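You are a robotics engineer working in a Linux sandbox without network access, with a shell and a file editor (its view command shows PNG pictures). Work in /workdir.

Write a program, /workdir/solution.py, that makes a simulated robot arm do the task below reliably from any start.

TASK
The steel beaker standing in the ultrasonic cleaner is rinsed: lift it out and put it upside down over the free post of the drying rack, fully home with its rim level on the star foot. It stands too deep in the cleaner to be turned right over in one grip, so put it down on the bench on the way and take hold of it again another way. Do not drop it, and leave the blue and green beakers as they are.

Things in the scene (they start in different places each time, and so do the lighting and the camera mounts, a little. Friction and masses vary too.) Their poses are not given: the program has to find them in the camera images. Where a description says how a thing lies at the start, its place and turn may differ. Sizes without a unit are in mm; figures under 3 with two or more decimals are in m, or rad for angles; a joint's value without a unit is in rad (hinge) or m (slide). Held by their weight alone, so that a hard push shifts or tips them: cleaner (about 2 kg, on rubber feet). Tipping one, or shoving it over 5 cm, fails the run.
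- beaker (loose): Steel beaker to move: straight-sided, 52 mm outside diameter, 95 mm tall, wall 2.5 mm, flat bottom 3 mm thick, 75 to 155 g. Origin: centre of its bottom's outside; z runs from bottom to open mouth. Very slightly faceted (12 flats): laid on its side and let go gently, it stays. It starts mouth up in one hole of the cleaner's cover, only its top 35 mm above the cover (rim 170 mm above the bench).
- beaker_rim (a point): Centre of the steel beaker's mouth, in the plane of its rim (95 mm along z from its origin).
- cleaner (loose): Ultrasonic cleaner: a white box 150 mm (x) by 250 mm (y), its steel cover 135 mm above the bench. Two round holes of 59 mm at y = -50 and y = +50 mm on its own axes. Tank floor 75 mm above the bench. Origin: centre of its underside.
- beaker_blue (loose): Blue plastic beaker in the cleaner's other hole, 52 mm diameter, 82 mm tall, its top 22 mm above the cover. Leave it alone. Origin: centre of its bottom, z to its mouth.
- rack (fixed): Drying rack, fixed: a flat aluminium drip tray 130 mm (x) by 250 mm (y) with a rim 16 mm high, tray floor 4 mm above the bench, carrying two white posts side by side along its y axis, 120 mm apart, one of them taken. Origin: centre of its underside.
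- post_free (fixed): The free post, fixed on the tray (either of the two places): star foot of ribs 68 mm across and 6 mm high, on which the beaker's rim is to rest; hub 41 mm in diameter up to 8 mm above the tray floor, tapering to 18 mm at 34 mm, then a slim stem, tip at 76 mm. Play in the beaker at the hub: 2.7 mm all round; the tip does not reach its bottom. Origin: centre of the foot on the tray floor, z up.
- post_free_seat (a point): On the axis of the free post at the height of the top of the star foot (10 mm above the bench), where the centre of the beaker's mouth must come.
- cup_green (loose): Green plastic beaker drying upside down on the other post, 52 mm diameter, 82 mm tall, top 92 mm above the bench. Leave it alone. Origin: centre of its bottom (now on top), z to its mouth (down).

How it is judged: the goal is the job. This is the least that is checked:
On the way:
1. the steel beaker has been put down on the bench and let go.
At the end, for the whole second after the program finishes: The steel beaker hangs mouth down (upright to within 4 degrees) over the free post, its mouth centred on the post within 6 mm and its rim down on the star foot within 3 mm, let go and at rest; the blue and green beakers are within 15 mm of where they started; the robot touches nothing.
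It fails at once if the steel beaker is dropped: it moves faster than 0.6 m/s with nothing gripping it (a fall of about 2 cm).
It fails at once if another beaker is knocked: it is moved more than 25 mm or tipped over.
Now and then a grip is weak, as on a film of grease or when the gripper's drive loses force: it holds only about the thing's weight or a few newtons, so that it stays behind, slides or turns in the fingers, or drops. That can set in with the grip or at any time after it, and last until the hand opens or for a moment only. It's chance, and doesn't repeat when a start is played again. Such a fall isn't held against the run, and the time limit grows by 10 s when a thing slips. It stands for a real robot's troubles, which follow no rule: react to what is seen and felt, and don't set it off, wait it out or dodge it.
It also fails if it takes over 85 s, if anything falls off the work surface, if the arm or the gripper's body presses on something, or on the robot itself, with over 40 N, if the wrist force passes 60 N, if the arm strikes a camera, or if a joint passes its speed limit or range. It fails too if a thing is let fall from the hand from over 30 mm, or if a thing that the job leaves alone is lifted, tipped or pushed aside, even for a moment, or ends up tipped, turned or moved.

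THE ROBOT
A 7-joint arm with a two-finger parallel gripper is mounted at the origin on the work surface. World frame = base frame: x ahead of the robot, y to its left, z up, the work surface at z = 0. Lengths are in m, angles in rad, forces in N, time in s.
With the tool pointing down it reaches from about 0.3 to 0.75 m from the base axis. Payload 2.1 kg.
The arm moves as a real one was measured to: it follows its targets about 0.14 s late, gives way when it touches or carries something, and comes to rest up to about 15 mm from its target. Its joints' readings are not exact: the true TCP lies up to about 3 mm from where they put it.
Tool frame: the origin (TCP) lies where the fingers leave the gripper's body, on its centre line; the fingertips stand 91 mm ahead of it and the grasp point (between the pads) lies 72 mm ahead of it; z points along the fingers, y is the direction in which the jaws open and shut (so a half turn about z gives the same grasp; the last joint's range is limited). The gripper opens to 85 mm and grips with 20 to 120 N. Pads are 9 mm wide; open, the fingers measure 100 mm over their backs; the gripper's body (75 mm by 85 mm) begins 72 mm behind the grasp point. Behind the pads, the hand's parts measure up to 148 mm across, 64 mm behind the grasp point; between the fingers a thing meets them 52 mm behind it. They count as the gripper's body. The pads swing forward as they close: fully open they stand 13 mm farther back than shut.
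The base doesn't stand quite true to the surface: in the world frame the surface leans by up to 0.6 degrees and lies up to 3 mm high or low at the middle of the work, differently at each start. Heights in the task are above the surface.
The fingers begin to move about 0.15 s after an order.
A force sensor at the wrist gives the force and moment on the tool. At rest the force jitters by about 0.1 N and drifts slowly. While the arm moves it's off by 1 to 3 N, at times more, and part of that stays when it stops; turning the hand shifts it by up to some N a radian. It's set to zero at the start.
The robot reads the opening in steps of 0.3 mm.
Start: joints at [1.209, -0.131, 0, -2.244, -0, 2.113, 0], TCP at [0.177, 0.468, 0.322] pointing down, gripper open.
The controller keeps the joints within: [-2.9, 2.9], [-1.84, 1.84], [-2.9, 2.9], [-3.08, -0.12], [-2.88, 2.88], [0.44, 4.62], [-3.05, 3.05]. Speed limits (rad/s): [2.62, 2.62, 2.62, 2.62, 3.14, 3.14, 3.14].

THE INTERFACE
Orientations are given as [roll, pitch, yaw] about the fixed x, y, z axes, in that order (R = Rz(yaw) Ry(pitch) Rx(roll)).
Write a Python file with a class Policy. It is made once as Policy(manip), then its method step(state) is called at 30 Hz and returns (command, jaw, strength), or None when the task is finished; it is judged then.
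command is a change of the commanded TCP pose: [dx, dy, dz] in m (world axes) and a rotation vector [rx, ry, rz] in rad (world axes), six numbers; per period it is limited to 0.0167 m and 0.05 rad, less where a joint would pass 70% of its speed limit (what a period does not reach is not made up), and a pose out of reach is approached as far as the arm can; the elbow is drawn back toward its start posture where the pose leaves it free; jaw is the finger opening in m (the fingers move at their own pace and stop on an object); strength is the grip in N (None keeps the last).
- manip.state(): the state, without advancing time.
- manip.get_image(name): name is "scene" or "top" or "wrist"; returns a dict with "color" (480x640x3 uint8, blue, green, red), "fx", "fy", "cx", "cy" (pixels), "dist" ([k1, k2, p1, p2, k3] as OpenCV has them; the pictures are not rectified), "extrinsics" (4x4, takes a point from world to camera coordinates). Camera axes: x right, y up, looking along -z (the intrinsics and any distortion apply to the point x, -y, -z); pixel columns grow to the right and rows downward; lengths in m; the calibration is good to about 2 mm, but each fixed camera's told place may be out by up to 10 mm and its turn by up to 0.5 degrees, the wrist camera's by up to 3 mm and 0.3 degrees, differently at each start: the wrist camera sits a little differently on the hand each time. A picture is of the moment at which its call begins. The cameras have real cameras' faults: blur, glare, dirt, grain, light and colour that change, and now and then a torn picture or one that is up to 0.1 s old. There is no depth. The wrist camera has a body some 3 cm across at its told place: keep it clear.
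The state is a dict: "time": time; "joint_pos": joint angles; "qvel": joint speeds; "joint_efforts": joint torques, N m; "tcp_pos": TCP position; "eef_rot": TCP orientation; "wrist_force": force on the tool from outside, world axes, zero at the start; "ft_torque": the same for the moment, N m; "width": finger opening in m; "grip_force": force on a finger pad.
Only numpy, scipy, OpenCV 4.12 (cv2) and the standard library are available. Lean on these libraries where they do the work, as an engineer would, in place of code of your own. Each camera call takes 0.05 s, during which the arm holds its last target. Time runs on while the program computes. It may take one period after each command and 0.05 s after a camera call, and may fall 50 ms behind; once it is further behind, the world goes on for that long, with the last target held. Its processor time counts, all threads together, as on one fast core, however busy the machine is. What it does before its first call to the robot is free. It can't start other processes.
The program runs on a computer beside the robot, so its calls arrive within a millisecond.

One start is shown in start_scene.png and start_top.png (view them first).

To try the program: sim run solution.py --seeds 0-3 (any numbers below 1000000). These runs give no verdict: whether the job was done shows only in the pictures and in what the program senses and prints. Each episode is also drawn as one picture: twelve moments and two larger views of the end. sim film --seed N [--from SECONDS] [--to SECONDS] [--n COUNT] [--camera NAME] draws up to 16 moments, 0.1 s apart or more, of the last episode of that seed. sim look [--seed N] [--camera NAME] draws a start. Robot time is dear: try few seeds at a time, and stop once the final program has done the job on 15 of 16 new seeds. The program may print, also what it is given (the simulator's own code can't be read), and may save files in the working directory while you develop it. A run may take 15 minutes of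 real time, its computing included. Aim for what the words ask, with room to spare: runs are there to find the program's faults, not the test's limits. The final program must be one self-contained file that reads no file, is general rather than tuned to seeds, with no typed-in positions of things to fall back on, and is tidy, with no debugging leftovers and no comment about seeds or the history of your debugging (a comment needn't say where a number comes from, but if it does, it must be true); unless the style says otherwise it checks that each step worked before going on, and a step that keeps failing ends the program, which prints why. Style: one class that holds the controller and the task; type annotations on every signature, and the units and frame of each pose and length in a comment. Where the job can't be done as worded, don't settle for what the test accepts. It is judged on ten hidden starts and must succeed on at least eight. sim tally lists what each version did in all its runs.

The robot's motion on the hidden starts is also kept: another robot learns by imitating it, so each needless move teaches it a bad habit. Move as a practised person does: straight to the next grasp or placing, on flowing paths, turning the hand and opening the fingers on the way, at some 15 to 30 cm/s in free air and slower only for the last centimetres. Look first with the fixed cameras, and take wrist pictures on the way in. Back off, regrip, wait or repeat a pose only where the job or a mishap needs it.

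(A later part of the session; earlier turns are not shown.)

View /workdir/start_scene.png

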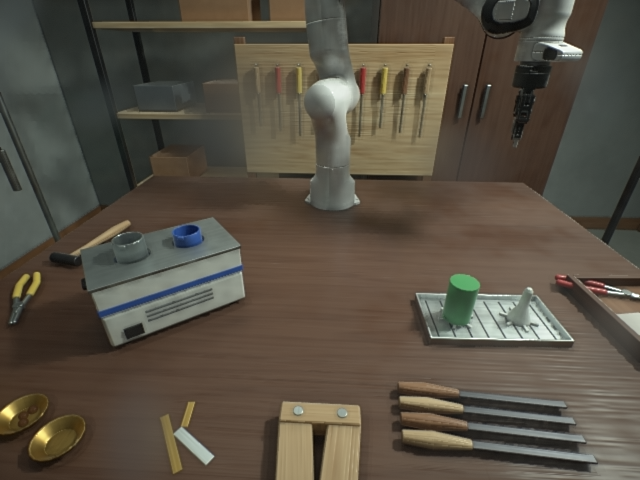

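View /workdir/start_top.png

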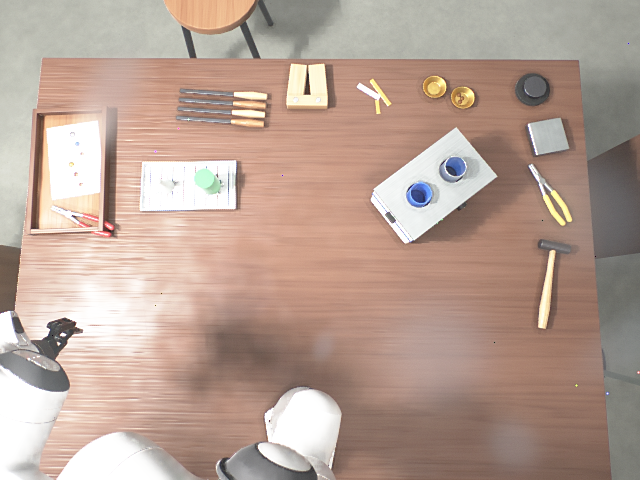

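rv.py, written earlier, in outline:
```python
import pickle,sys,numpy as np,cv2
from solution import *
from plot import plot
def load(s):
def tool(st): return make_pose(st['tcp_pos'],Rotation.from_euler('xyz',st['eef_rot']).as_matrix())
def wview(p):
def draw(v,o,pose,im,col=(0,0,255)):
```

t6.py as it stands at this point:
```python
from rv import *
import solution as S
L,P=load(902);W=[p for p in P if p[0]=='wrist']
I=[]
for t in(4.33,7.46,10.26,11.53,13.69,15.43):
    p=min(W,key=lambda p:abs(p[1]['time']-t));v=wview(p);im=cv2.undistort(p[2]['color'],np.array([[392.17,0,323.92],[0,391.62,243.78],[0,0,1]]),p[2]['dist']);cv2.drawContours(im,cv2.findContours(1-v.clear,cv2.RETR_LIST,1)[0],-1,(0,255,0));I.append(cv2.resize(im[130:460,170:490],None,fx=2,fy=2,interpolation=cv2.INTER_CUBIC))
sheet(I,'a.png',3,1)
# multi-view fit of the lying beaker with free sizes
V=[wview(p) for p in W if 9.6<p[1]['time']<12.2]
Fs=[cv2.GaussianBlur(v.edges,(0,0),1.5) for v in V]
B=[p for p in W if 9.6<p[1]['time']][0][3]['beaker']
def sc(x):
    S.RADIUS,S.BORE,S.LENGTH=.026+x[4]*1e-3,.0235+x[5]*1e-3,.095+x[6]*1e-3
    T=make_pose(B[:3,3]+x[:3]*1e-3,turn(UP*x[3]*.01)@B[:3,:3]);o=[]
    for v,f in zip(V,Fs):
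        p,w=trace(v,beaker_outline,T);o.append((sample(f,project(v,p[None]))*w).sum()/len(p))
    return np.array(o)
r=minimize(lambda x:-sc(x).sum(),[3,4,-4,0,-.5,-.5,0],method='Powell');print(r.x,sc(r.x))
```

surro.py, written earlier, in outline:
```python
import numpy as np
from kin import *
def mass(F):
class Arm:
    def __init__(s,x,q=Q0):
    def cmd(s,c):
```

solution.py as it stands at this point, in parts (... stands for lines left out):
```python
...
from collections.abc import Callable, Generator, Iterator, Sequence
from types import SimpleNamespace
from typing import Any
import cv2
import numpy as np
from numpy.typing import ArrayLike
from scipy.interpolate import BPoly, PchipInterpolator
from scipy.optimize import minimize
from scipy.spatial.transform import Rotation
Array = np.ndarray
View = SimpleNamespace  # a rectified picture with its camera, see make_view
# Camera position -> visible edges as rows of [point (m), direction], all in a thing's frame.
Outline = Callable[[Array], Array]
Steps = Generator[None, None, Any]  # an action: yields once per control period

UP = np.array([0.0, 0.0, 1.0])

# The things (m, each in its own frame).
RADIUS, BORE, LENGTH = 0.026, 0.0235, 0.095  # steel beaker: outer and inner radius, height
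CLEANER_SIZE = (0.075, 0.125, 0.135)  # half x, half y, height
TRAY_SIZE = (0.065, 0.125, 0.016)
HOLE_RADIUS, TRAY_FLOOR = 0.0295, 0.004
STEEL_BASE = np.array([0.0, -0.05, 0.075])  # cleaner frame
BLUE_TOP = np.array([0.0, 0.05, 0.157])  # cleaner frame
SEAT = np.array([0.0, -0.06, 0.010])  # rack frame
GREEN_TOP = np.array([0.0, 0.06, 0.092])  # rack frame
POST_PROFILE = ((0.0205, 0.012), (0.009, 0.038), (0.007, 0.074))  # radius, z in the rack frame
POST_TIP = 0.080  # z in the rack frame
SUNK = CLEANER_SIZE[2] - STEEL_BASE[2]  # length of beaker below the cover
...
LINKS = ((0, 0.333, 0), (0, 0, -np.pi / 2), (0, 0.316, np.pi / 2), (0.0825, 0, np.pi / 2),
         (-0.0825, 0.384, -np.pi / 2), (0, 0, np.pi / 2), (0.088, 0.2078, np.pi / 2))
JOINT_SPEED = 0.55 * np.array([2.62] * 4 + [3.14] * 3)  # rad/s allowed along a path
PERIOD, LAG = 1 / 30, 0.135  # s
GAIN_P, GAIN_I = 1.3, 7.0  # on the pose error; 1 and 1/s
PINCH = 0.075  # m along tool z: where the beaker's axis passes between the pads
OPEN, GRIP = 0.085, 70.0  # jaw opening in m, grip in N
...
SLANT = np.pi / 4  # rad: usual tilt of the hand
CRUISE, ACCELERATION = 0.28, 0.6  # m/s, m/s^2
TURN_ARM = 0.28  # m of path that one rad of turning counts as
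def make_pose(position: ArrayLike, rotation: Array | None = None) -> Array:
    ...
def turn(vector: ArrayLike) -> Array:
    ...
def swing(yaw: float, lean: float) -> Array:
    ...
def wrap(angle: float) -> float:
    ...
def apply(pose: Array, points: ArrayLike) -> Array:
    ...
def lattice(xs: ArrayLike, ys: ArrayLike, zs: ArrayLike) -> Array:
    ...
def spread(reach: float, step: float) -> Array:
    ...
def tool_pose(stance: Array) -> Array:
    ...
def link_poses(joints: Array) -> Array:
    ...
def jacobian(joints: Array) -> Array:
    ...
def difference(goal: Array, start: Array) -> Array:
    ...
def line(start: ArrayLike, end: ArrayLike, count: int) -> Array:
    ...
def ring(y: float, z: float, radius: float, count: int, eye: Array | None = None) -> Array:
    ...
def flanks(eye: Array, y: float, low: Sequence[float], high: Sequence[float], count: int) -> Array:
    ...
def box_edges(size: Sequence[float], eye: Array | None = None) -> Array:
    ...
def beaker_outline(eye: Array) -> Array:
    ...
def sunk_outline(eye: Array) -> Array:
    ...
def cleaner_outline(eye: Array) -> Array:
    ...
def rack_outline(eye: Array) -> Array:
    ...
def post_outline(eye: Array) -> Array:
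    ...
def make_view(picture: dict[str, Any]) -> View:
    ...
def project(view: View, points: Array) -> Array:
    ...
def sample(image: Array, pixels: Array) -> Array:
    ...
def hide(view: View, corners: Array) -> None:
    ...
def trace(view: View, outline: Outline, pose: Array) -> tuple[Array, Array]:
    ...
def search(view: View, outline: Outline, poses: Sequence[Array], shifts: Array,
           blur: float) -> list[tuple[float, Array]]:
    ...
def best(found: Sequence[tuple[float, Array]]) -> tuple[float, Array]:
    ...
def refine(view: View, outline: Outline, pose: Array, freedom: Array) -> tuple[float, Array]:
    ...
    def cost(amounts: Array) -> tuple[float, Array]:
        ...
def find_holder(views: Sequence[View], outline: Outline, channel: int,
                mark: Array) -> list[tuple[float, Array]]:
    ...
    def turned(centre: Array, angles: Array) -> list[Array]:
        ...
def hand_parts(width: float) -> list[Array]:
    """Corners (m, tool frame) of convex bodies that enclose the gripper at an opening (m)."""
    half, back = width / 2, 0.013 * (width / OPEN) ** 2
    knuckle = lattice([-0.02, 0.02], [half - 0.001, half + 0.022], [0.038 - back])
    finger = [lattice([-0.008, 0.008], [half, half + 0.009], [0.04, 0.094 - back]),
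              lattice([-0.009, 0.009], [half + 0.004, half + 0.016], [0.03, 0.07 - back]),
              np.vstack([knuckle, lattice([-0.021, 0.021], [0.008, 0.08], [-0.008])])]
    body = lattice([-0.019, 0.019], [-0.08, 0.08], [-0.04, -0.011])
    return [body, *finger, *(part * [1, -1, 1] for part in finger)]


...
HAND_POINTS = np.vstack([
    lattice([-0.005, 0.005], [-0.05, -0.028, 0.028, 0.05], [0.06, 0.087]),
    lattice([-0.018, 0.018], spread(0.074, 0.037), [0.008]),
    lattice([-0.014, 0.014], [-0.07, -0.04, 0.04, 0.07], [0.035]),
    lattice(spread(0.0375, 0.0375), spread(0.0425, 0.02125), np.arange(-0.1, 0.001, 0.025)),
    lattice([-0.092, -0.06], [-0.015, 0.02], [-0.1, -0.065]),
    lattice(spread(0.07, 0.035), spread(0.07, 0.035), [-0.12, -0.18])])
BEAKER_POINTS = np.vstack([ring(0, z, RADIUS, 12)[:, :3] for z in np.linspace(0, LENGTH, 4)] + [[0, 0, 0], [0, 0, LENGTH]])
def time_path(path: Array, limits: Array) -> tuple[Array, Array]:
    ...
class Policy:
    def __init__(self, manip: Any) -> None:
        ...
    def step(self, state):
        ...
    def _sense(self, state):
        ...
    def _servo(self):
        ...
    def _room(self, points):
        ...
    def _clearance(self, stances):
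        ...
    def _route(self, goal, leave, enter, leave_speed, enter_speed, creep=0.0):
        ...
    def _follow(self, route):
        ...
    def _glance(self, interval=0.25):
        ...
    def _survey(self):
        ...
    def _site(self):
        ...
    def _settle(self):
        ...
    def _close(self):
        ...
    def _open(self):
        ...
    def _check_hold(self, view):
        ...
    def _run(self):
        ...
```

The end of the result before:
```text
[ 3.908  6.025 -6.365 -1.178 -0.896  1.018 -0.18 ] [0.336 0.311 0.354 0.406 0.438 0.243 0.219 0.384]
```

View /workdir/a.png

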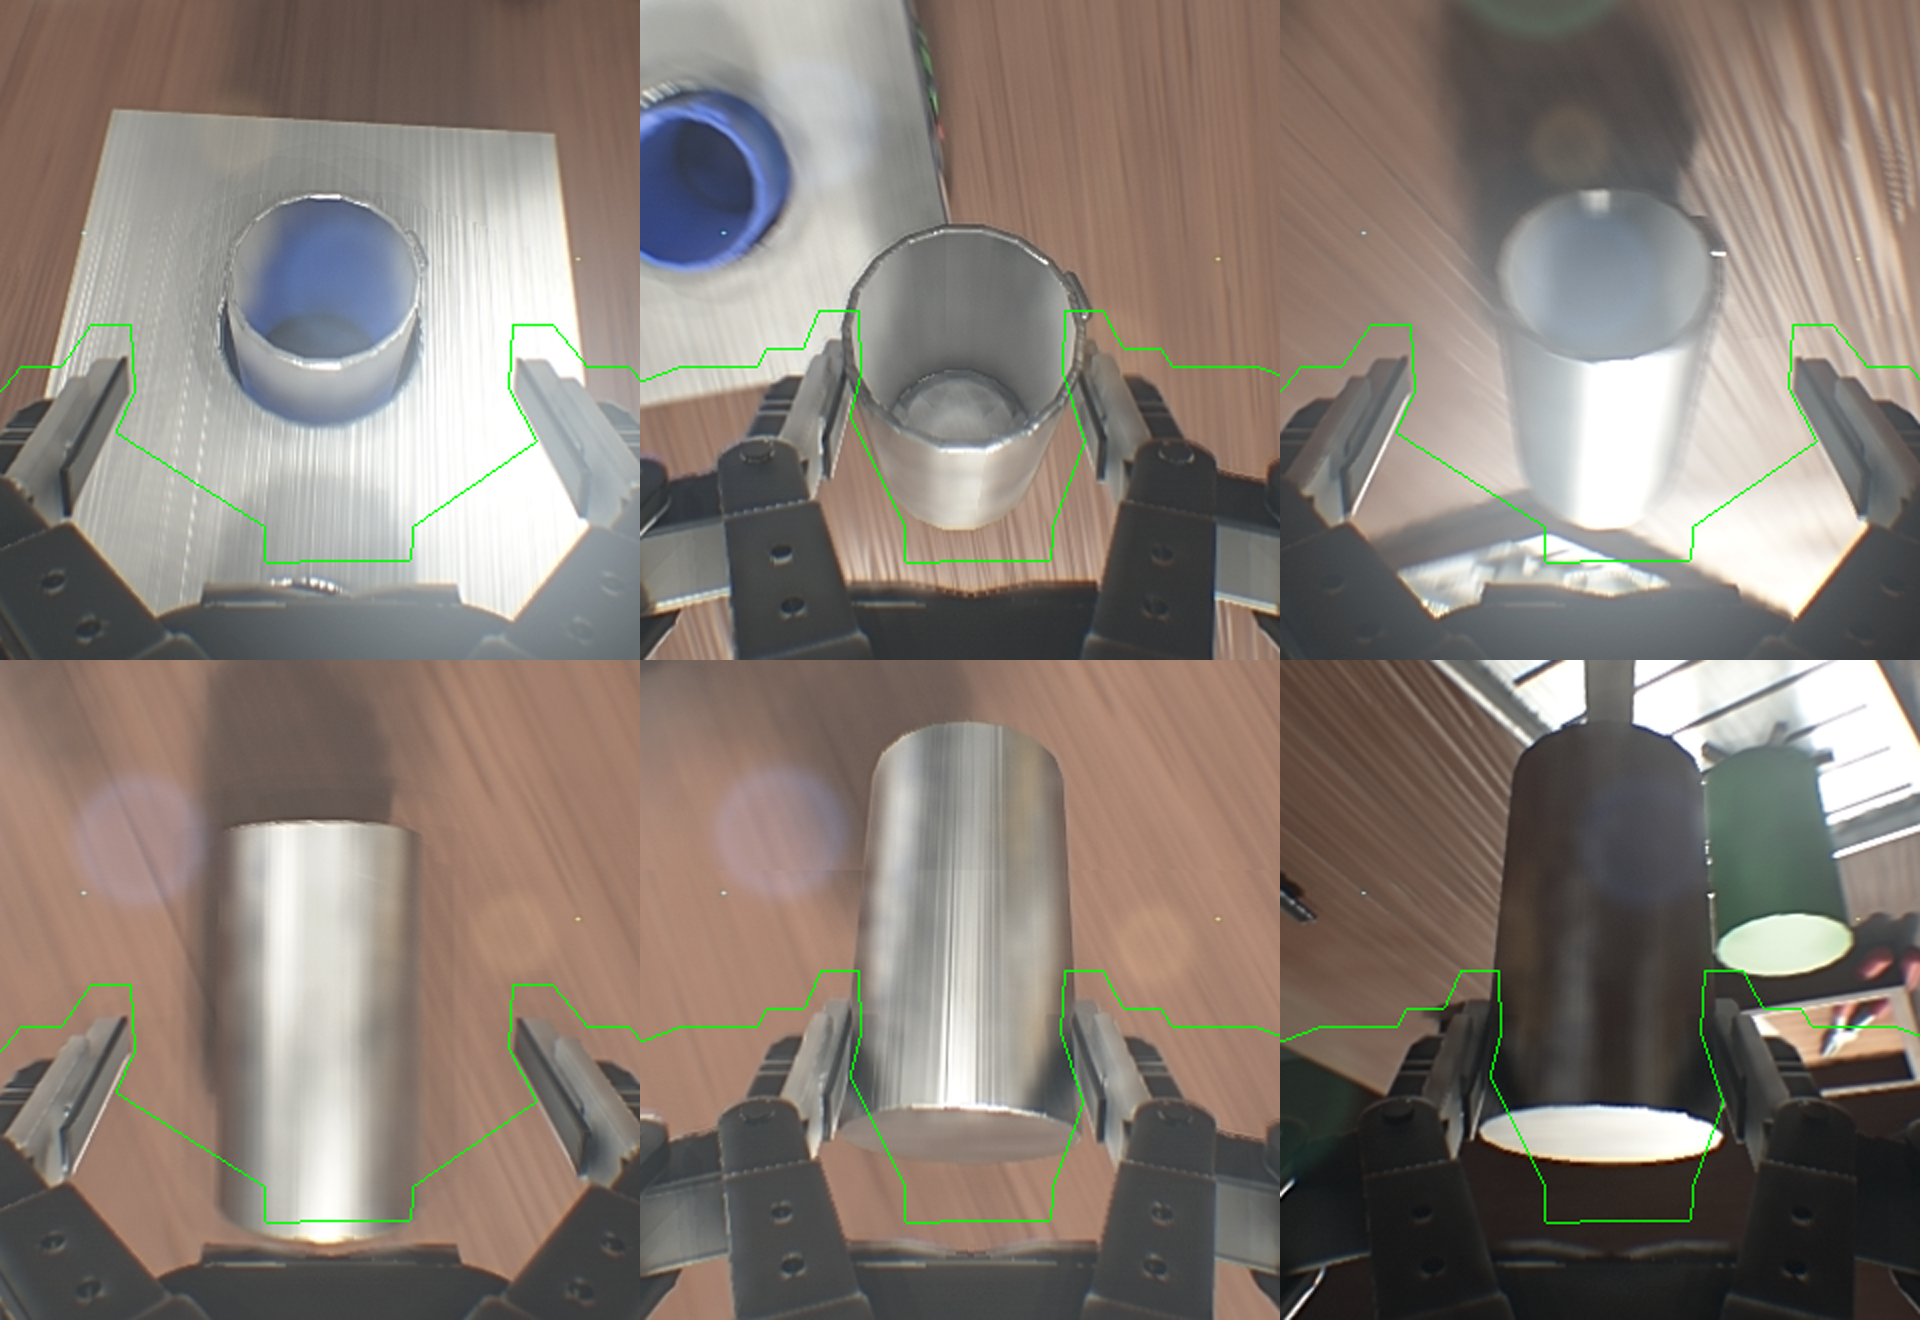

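```bash
cd /workdir; python3 - <<'E'
s=open('p1.py').read()
a=s.index("    knuckle = lattice");b=s.index("    return [body, *finger")
s=s[:a]+'''    knuckle = lattice([-0.014, 0.014], [half + 0.002, half + 0.022], [0.034 - back])
    finger = [lattice([-0.005, 0.005], [half + 0.001, half + 0.009], [0.04, 0.09 - back]),
              lattice([-0.007, 0.007], [half + 0.004, half + 0.02], [0.03, 0.064 - back]),
              np.vstack([knuckle, lattice([-0.02, 0.02], [0.008, 0.08], [-0.016])])]
    body = lattice([-0.019, 0.019], [-0.08, 0.08], [-0.04, -0.013])
'''+s[b:]
s=s.replace("0.026, 0.0235, 0.095","0.0256, 0.0233, 0.095")
open('p1.py','w').write(s)
E
cat p1.py p2.py > solution.py; cat > t6.py <<'E'
from rv import *
import time
L,P=load(902);W=[p for p in P if p[0]=='wrist'];I=[]
for p in W:
    t=p[1]['time'];t0=time.process_time();v=wview(p);t1=time.process_time();x,y,z=v.tool[:3,:3].T;o=np.zeros(3)
    if p[3]['held'] is not None:
        h=p[3]['held'].copy();h[1,3]=0;pose=v.tool@h
        s0,pose=best(search(v,beaker_outline,[pose],lattice(spread(.008,.001),spread(.003,.001),spread(.004,.002))@v.tool[:3,:3].T,1.5))
        arm=pose[:3,3]-apply(v.tool,PINCH*UP)
        s,pose=refine(v,beaker_outline,pose,np.array([[*.003*x,*o],[*.002*y,*o],[*.003*z,*o],[*np.cross(.02*y,arm),*.02*y]]))
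        h=np.linalg.inv(v.tool)@pose;d=PINCH*UP-h[:3,3];print('%.2f %.2f %.2f'%(t,s0,s),h[:3,3]*1e3,apply(h,LENGTH*UP)*1e3,'%.1f'%np.degrees(np.arctan2(h[0,2],h[2,2])),d@h[:3,:3]*1e3,'%.3f %.3f'%(t1-t0,time.process_time()-t1))
    elif t>9:
        s0,pose=best(search(v,beaker_outline,[p[3]['beaker']],lattice(spread(.012,.0015),spread(.012,.0015),spread(.006,.003)),1.5))
        s,pose=refine(v,beaker_outline,pose,np.diag([.003,.003,.003,0,0,.04])[[0,1,2,5]]);print('%.2f %.2f %.2f'%(t,s0,s),'world',pose[:3,3]*1e3,pose[:3,2],p[3]['beaker'][:3,3]*1e3)
    else: continue
    im=v.color.astype(np.uint8);cv2.drawContours(im,cv2.findContours(1-v.clear,cv2.RETR_LIST,1)[0],-1,(0,255,0));draw(v,beaker_outline,pose,im);I.append(im[130:460,170:490])
sheet(I[::3],'a.png',4,1.5)
E
OMP_NUM_THREADS=1 python3 t6.py
cat > t4.py <<'E'
from surro import *
import rv
from multiprocessing import Pool
from scipy.ndimage import gaussian_filter1d as gf
np.set_printoptions(precision=1,suppress=True,linewidth=170)
XS=[np.array([1.3,1.2,1,1.3,.8,.35,.4,1,1,1,1,1,1.,1,.04,.25]),np.array([0.4,0.869,0.546,0.695,0.445,0.335,0.205,0.605,0.85,1.47,0.679,0.894,1.937,0.611,0.047,0.17])]
FR=np.array([.8,1.3,.8,1.2,.7,.37,.33])
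W=[([.55,-.24,.22,1.57,.785],3,0,0),([.55,-.3,.152,1.57,.785],1.2,.7,1),([.55,-.3,.23,1.57,.785],1.2,0,1),([.45,0,.08,1.2,-.785],2.8,0,0),([.45,0,.026,1.2,-.785],1,.5,1),([.46,.05,.026,1.2,.785],3,.5,1),([.55,.25,.17,1.3,-.785],3,.3,0),([.55,.25,.08,1.3,-.785],1.6,.5,1)]
def run(a):
    x,kp,ki,kd,ff=a;arm=Arm(XS[x]);T=frames(Q0)[-1];w=np.r_[T[:3,3]+.072*T[:3,2],1.209,0]
    m=np.tile(w,(3,1));Rm=Rot.from_matrix(T[:3,:3]);cp,cR=T[:3,3],Rm;I=np.zeros(6);out=[];pp,pR=w[:3],Rm;s=np.zeros(7);pos=[];e0=np.zeros(6)
    for w2,D,H,rec in W:
        E=[]
        for u in np.minimum(np.arange(1,(D+H)*30+1)/(D*30),1):
            c=w+(w2-w)*u*u*(3-2*u);R=Rot.from_matrix(hand(*c[3:]));J,T=jac(arm.q);pm,Rm=m[-1,:3],Rot.from_matrix(hand(*m[-1,3:]))
            e=np.r_[pm-T[:3,3]-.072*T[:3,2],(Rm*Rot.from_matrix(T[:3,:3]).inv()).as_rotvec()];E.append(e);pos.append(T[:3,3])
            K=np.diag([40,30,50,25,35,25,10.])+J.T@np.diag([400]*3+[15]*3)@J
            J[:3]+=np.cross(J[3:].T,.072*T[:3,2]).T
            v=np.r_[c[:3]-pp,(R*pR.inv()).as_rotvec()]*30;pp,pR=c[:3],R
            Ji=np.linalg.pinv(J);qd=Ji@v+.3*(np.eye(7)-Ji@J)@(QN-arm.q)
            s=np.clip(s+np.clip(qd/30/.002,-.3,.3),-1,1)
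            I+=ki*e/30;b=I+kp*e+kd*(e-e0)*30+ff*J@np.linalg.solve(K,FR*s);e0=e
            nR=Rot.from_rotvec(b[3:])*R;n=c[:3]+b[:3]-nR.apply([0,0,.072])
            arm.cmd(np.r_[n-cp,(nR*cR.inv()).as_rotvec()]);cp,cR=n,nR;arm.run(1/30)
            for k in range(3): m[k]+=.45*((m[k-1] if k else c)-m[k])
        w=np.array(w2);E=np.array(E)
        if rec:out.append([np.linalg.norm(E[:,:2],axis=1).max()*1e3,np.linalg.norm(E[-1,:3])*1e3])
    v=np.diff(pos,axis=0)*30
    return a,np.array(out).T.ravel(),(v-gf(v,4,axis=0)).std()*1e3
with Pool(4) as p:
    for a,o,r in p.map(run,[(x,*g,ff) for g in((0,0,0),(1.3,7,0),(.4,4,0),(.6,5,.06),(1,6,.1),(1.3,7,.13),(1,6,.16)) for ff in(0,.7) for x in(0,1)]):print(a,o,round(r,1))
E
OMP_NUM_THREADS=1 python3 t4.py
```

View /workdir/a.png

```text
5.38 0.31 0.44 [ 56.518   0.044 139.857] [-10.406   0.27   72.432] -135.2 [ 5.576  0.254 85.846] 0.014 0.011
5.79 0.31 0.45 [ 57.793   0.209 138.734] [-10.258   0.435  72.447] -134.2 [ 5.328  0.42  85.869] 0.016 0.010
6.21 0.35 0.50 [ 56.71    0.312 139.018] [-10.672   0.538  72.051] -134.8 [ 5.431  0.521 85.35 ] 0.014 0.009
6.62 0.32 0.46 [ 56.435   0.192 138.977] [-10.648   0.417  71.71 ] -135.1 [ 5.216  0.4   85.15 ] 0.013 0.009
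7.04 0.32 0.48 [ 56.343   0.255 139.186] [-10.542   0.481  71.722] -135.2 [ 5.178  0.463 85.249] 0.017 0.009
7.46 0.28 0.41 [ 55.108   0.064 138.61 ] [-11.015   0.289  70.4  ] -135.9 [ 4.707  0.269 84.029] 0.016 0.009
7.88 0.29 0.44 [ 55.247   0.037 138.309] [-11.729   0.263  70.936] -135.2 [ 5.453  0.243 83.848] 0.016 0.009
8.29 0.32 0.51 [ 55.79    0.082 138.847] [-11.357   0.308  71.644] -135.0 [ 5.662  0.289 84.598] 0.014 0.008
8.71 0.34 0.51 [ 56.433   0.175 138.216] [-11.365   0.401  71.67 ] -134.5 [ 5.584  0.383 84.556] 0.016 0.009
9.62 0.33 0.40 world [412.456  37.009  25.308] [-0.423 -0.906  0.   ] [410.548  32.963  31.25 ]
9.94 0.41 0.51 world [414.781  36.795  25.785] [-0.414 -0.91   0.   ] [410.548  32.963  31.25 ]
10.26 0.34 0.39 world [413.557  36.3    27.162] [-0.426 -0.905  0.   ] [410.548  32.963  31.25 ]
10.57 0.38 0.47 world [414.008  37.9    26.069] [-0.415 -0.91   0.   ] [410.548  32.963  31.25 ]
10.89 0.43 0.55 world [414.563  38.843  25.   ] [-0.42  -0.907  0.   ] [410.548  32.963  31.25 ]
11.21 0.32 0.48 world [411.547  40.597  25.618] [-0.42  -0.908  0.   ] [410.548  32.963  31.25 ]
11.53 0.31 0.46 world [414.051  39.461  22.937] [-0.438 -0.899  0.   ] [410.548  32.963  31.25 ]
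11.84 0.39 0.55 world [410.88   40.642  22.604] [-0.42  -0.907  0.   ] [410.548  32.963  31.25 ]
12.86 0.22 0.29 [20.994 -3.692 65.236] [-45.446  -4.002 133.137] -44.4 [ 8.198 -3.716 21.65 ] 0.013 0.008
13.28 0.22 0.31 [21.129 -2.064 66.03 ] [-45.371  -2.374 133.873] -44.4 [ 8.823 -2.083 21.189] 0.018 0.008
13.69 0.31 0.42 [20.95  -1.128 65.759] [-45.64   -1.438 133.513] -44.5 [ 8.471 -1.149 21.272] 0.018 0.009
14.11 0.34 0.51 [20.303 -0.563 65.802] [-45.77   -0.873 134.061] -44.1 [ 8.195 -0.583 20.728] 0.016 0.009
14.53 0.32 0.49 [20.51  -0.624 66.234] [-45.755  -0.935 134.305] -44.2 [ 8.586 -0.642 20.586] 0.021 0.010
14.78 0.36 0.53 [20.782 -0.572 66.148] [-45.366  -0.882 134.333] -44.1 [ 8.756 -0.589 20.823] 0.017 0.009
14.99 0.39 0.58 [20.795 -0.481 65.994] [-45.391  -0.791 134.144] -44.2 [ 8.646 -0.5   20.946] 0.014 0.008
15.21 0.36 0.57 [20.815 -0.305 66.255] [-45.258  -0.615 134.513] -44.1 [ 8.876 -0.322 20.76 ] 0.021 0.008
15.43 0.37 0.57 [20.98  -0.376 66.178] [-45.071  -0.686 134.459] -44.0 [ 8.948 -0.393 20.926] 0.014 0.010
15.64 0.38 0.55 [20.929 -0.602 65.989] [-45.018  -0.913 134.37 ] -44.0 [ 8.813 -0.62  21.013] 0.015 0.008
15.86 0.36 0.53 [20.9   -0.36  66.097] [-45.121  -0.67  134.406] -44.0 [ 8.843 -0.377 20.925] 0.016 0.008
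16.07 0.36 0.54 [20.777 -0.284 65.878] [-45.105  -0.594 134.32 ] -43.9 [ 8.645 -0.303 20.98 ] 0.015 0.008
18.19 0.43 0.55 world [528.427 212.909 104.584] [ 0.001  0.002 -1.   ] [528.159 210.035 107.656]
(0, 0, 0, 0, 0) [11.   8.3  8.3 13.3  9.7  8.4  7.3  6.   5.3  7.2] 3.7
(1, 0, 0, 0, 0) [ 9.1  7.   7.9 12.8  9.1  7.3  9.6  5.3  6.5  6.6] 3.5
(0, 0, 0, 0, 0.7) [ 7.3  4.   4.5 10.3  4.7  4.3  4.1  3.3  3.6  3.6] 3.6
(1, 0, 0, 0, 0.7) [ 5.1  3.2  4.2 10.3  4.3  3.6  5.5  3.6  5.6  4.4] 3.5
(0, 1.3, 7, 0, 0) [ 7.7  2.9  5.5 12.2  3.8  2.3  2.   2.7  2.7  1.9] 17.5
(1, 1.3, 7, 0, 0) [ 8.   2.1  3.7 10.   4.   1.4  2.3  1.6  2.4  1.9] 16.1
(0, 1.3, 7, 0, 0.7) [8.5 4.1 3.4 9.  4.1 2.5 3.3 1.4 1.7 1.9] 16.7
(1, 1.3, 7, 0, 0.7) [8.5 2.  1.9 8.5 3.6 1.3 3.6 0.3 2.1 1.5] 16.0
(0, 0.4, 4, 0, 0) [ 5.3  6.6  7.9 11.7  4.1  0.8  4.6  4.4  6.1  3. ] 6.6
(1, 0.4, 4, 0, 0) [ 4.2  3.5  5.9 10.6  3.9  1.7  2.1  4.8  4.9  2.3] 5.6
(0, 0.4, 4, 0, 0.7) [5.1 4.7 5.8 8.  5.4 3.7 4.9 3.9 3.3 2.9] 6.8
(1, 0.4, 4, 0, 0.7) [4.2 3.1 3.8 6.9 5.  2.2 1.8 3.9 2.8 1. ] 5.8
(0, 0.6, 5, 0.06, 0) [3.9 5.9 5.6 9.3 3.2 0.6 1.7 3.3 4.2 1.2] 5.2
(1, 0.6, 5, 0.06, 0) [3.2 3.6 4.3 8.6 2.9 1.  1.9 3.4 3.4 1.1] 4.7
(0, 0.6, 5, 0.06, 0.7) [3.9 3.3 3.3 6.6 4.4 2.3 2.6 2.9 1.6 1.3] 5.3
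(1, 0.6, 5, 0.06, 0.7) [3.1 2.8 2.5 6.  3.7 2.4 1.9 2.6 1.6 0.8] 5.0
(0, 1, 6, 0.1, 0) [3.  4.6 4.3 8.1 2.  0.3 1.4 2.1 2.6 0.7] 5.3
(1, 1, 6, 0.1, 0) [4.3 2.8 4.1 8.  2.  0.9 1.3 2.  2.8 0.9] 12.5
(0, 1, 6, 0.1, 0.7) [2.9 2.7 2.  5.9 3.1 1.5 1.3 1.3 0.7 0.3] 5.4
(1, 1, 6, 0.1, 0.7) [4.5 2.1 2.1 4.7 2.8 1.9 1.4 1.4 1.6 0.6] 12.4
(0, 1.3, 7, 0.13, 0) [4.9 3.5 4.6 6.9 2.8 1.9 1.2 1.5 2.5 0.6] 16.9
(1, 1.3, 7, 0.13, 0) [6.1 2.3 7.1 8.7 6.1 1.9 1.4 4.7 4.1 3.2] 40.0
(0, 1.3, 7, 0.13, 0.7) [5.  3.2 2.6 4.9 1.5 1.5 2.1 0.8 1.3 0.4] 18.8
(1, 1.3, 7, 0.13, 0.7) [4.4 3.6 5.8 8.1 5.6 1.1 3.  3.2 2.3 4.2] 35.6
(0, 1, 6, 0.16, 0) [5.8 3.8 5.2 7.9 4.7 1.1 1.5 2.  2.5 1. ] 22.1
(1, 1, 6, 0.16, 0) [ 8.4  5.5  9.2 15.1  8.3  3.8  4.8  4.9  7.8  1.9] 42.9
(0, 1, 6, 0.16, 0.7) [5.  3.6 4.1 5.8 4.8 3.5 2.6 1.  1.3 0.6] 25.5
(1, 1, 6, 0.16, 0.7) [8.8 5.4 8.8 9.6 7.6 2.7 2.5 3.5 2.2 4.5] 38.8
```

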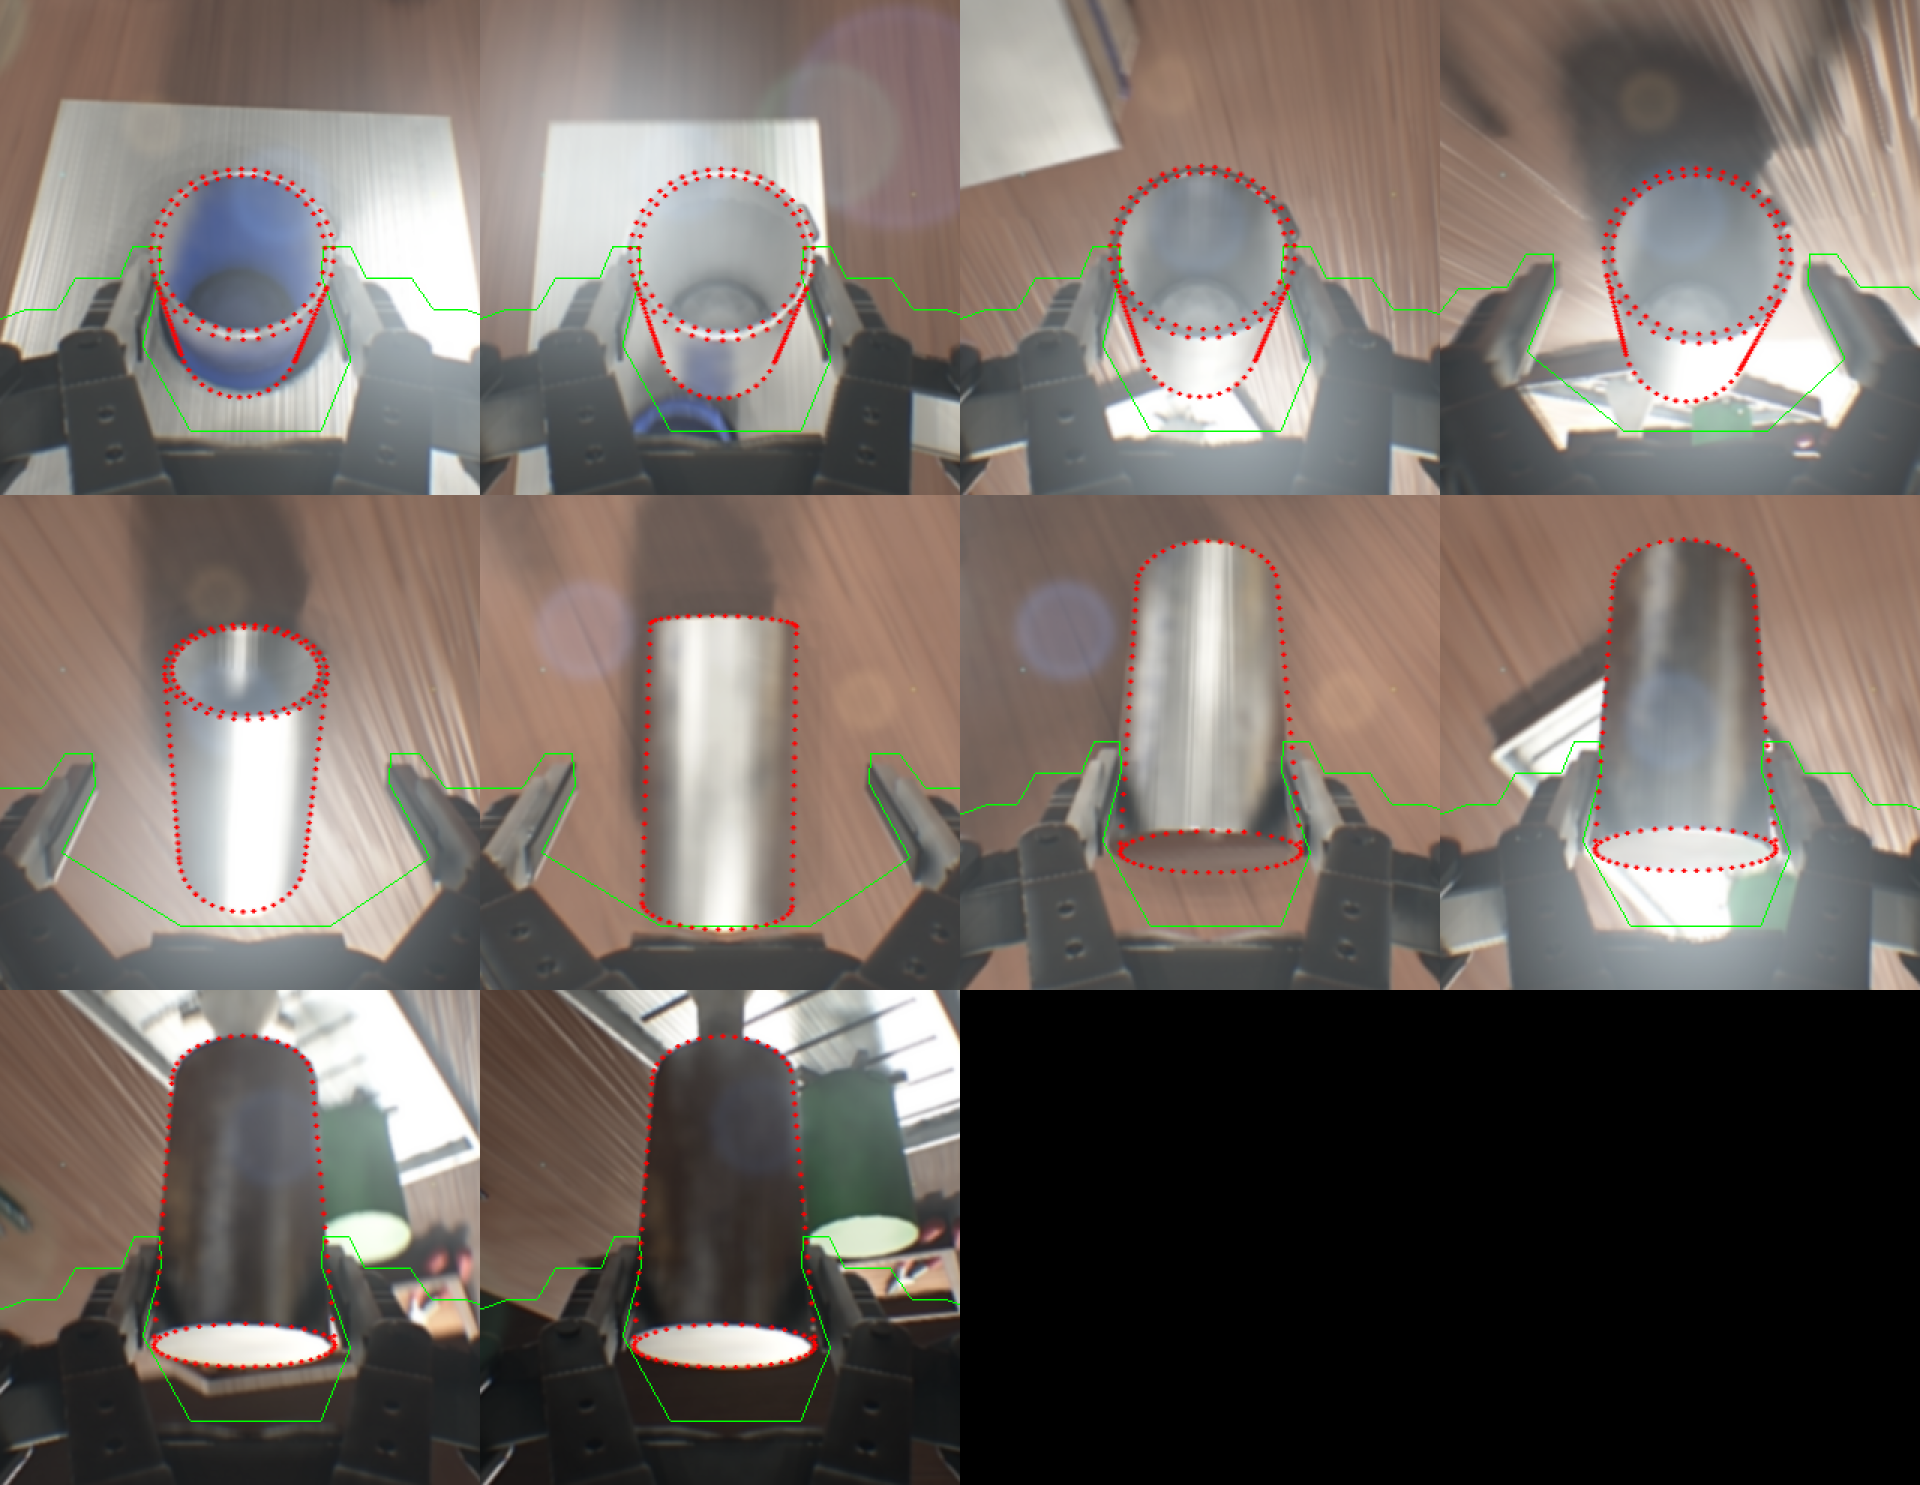

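```bash
cd /workdir; cat > t7.py <<'E'
from rv import *
import solution as S
L,P=load(902);W=[p for p in P if p[0]=='wrist'];I=[]
def sc(v,o,T,b=.8):
    p,w=trace(v,o,T);return (sample(cv2.GaussianBlur(v.edges,(0,0),b),project(v,p[None]))*w).sum()/len(p)
for p in W[:9]:
    v=wview(p);t=p[1]['time']
    s0,c=best(search(v,cleaner_outline,[W[0][3]['cleaner']],lattice(spread(.024,.002),spread(.024,.002),[0]),2.5))
    s1,c=refine(v,cleaner_outline,c,np.diag([.01,.01,.01,0,0,.02])[[0,1,2,5]])
    b=apply(c,STEEL_BASE);ray=b+LENGTH*UP-v.eye;d=np.linalg.norm(ray);ray/=d
    r=[best(search(v,sunk_outline,[make_pose(b+k*ray)],lattice(spread(.005,.0003),spread(.005,.0003),[0]),.8)) for k in np.arange(-.006,.0161,.002)]
    print('%.2f'%t,round(d,3),b*1e3,best(r)[1][:3,3]*1e3,np.array([x[0] for x in r]).round(2),apply(v.tool,PINCH*UP)*1e3)
    im=cv2.undistort(p[2]['color'],np.array([[392.17,0,323.92],[0,391.62,243.78],[0,0,1]]),p[2]['dist']);k=3;im=cv2.resize(im,None,fx=k,fy=k,interpolation=cv2.INTER_CUBIC)
    v.matrix=np.array([[k,0,1],[0,k,1],[0,0,1]])@v.matrix;draw(v,cleaner_outline,c,im);draw(v,sunk_outline,best(r)[1],im,(0,255,0));I.append(im[450:1250,550:1450])
sheet([I[k] for k in(3,5,6,7)],'a.png',2,1)
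E
python3 t7.py
```

View /workdir/a.png

```text
3.02 0.364 [ 534.837 -304.409   76.61 ] [ 535.737 -306.209   76.61 ] [0.34 0.35 0.35 0.35 0.35 0.35 0.35 0.35 0.34 0.34 0.34 0.34] [455.152 -61.991 233.45 ]
3.24 0.332 [ 535.221 -304.878   76.802] [ 536.152 -307.185   75.42 ] [0.35 0.35 0.36 0.36 0.36 0.36 0.36 0.35 0.35 0.34 0.34 0.33] [ 476.727 -106.063  231.415]
3.46 0.298 [ 535.307 -304.909   76.479] [ 535.607 -305.509   76.479] [0.34 0.35 0.35 0.36 0.35 0.35 0.35 0.34 0.34 0.34 0.34 0.34] [ 488.496 -152.903  225.894]
3.67 0.266 [ 535.88  -304.984   75.65 ] [ 537.545 -310.758   67.555] [0.28 0.29 0.3  0.32 0.33 0.34 0.34 0.35 0.35 0.35 0.35 0.35] [ 506.539 -200.518  219.23 ]
3.89 0.234 [ 536.522 -306.298   74.208] [ 536.871 -309.858   67.384] [0.26 0.28 0.29 0.3  0.3  0.32 0.32 0.33 0.33 0.32 0.33 0.32] [ 525.869 -240.183  204.001]
4.11 0.206 [ 536.877 -305.599   73.992] [ 536.719 -307.977   68.625] [0.35 0.37 0.38 0.39 0.43 0.45 0.45 0.43 0.4  0.39 0.38 0.38] [ 531.535 -270.972  189.906]
4.33 0.199 [ 536.515 -306.195   73.678] [ 536.559 -307.374   70.095] [0.36 0.39 0.41 0.42 0.45 0.46 0.45 0.43 0.4  0.4  0.39 0.37] [ 534.493 -275.411  183.169]
5.38 0.161 [ 536.781 -306.805   72.848] [ 538.588 -311.414   67.27 ] [0.26 0.29 0.33 0.35 0.38 0.41 0.42 0.39 0.35 0.35 0.35 0.33] [ 537.891 -305.464  154.15 ]
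5.79 0.174 [ 536.723 -306.775   73.422] [ 537.907 -309.794   79.05 ] [0.21 0.19 0.18 0.17 0.18 0.18 0.18 0.18 0.19 0.19 0.2  0.2 ] [ 537.399 -305.473  168.518]
```

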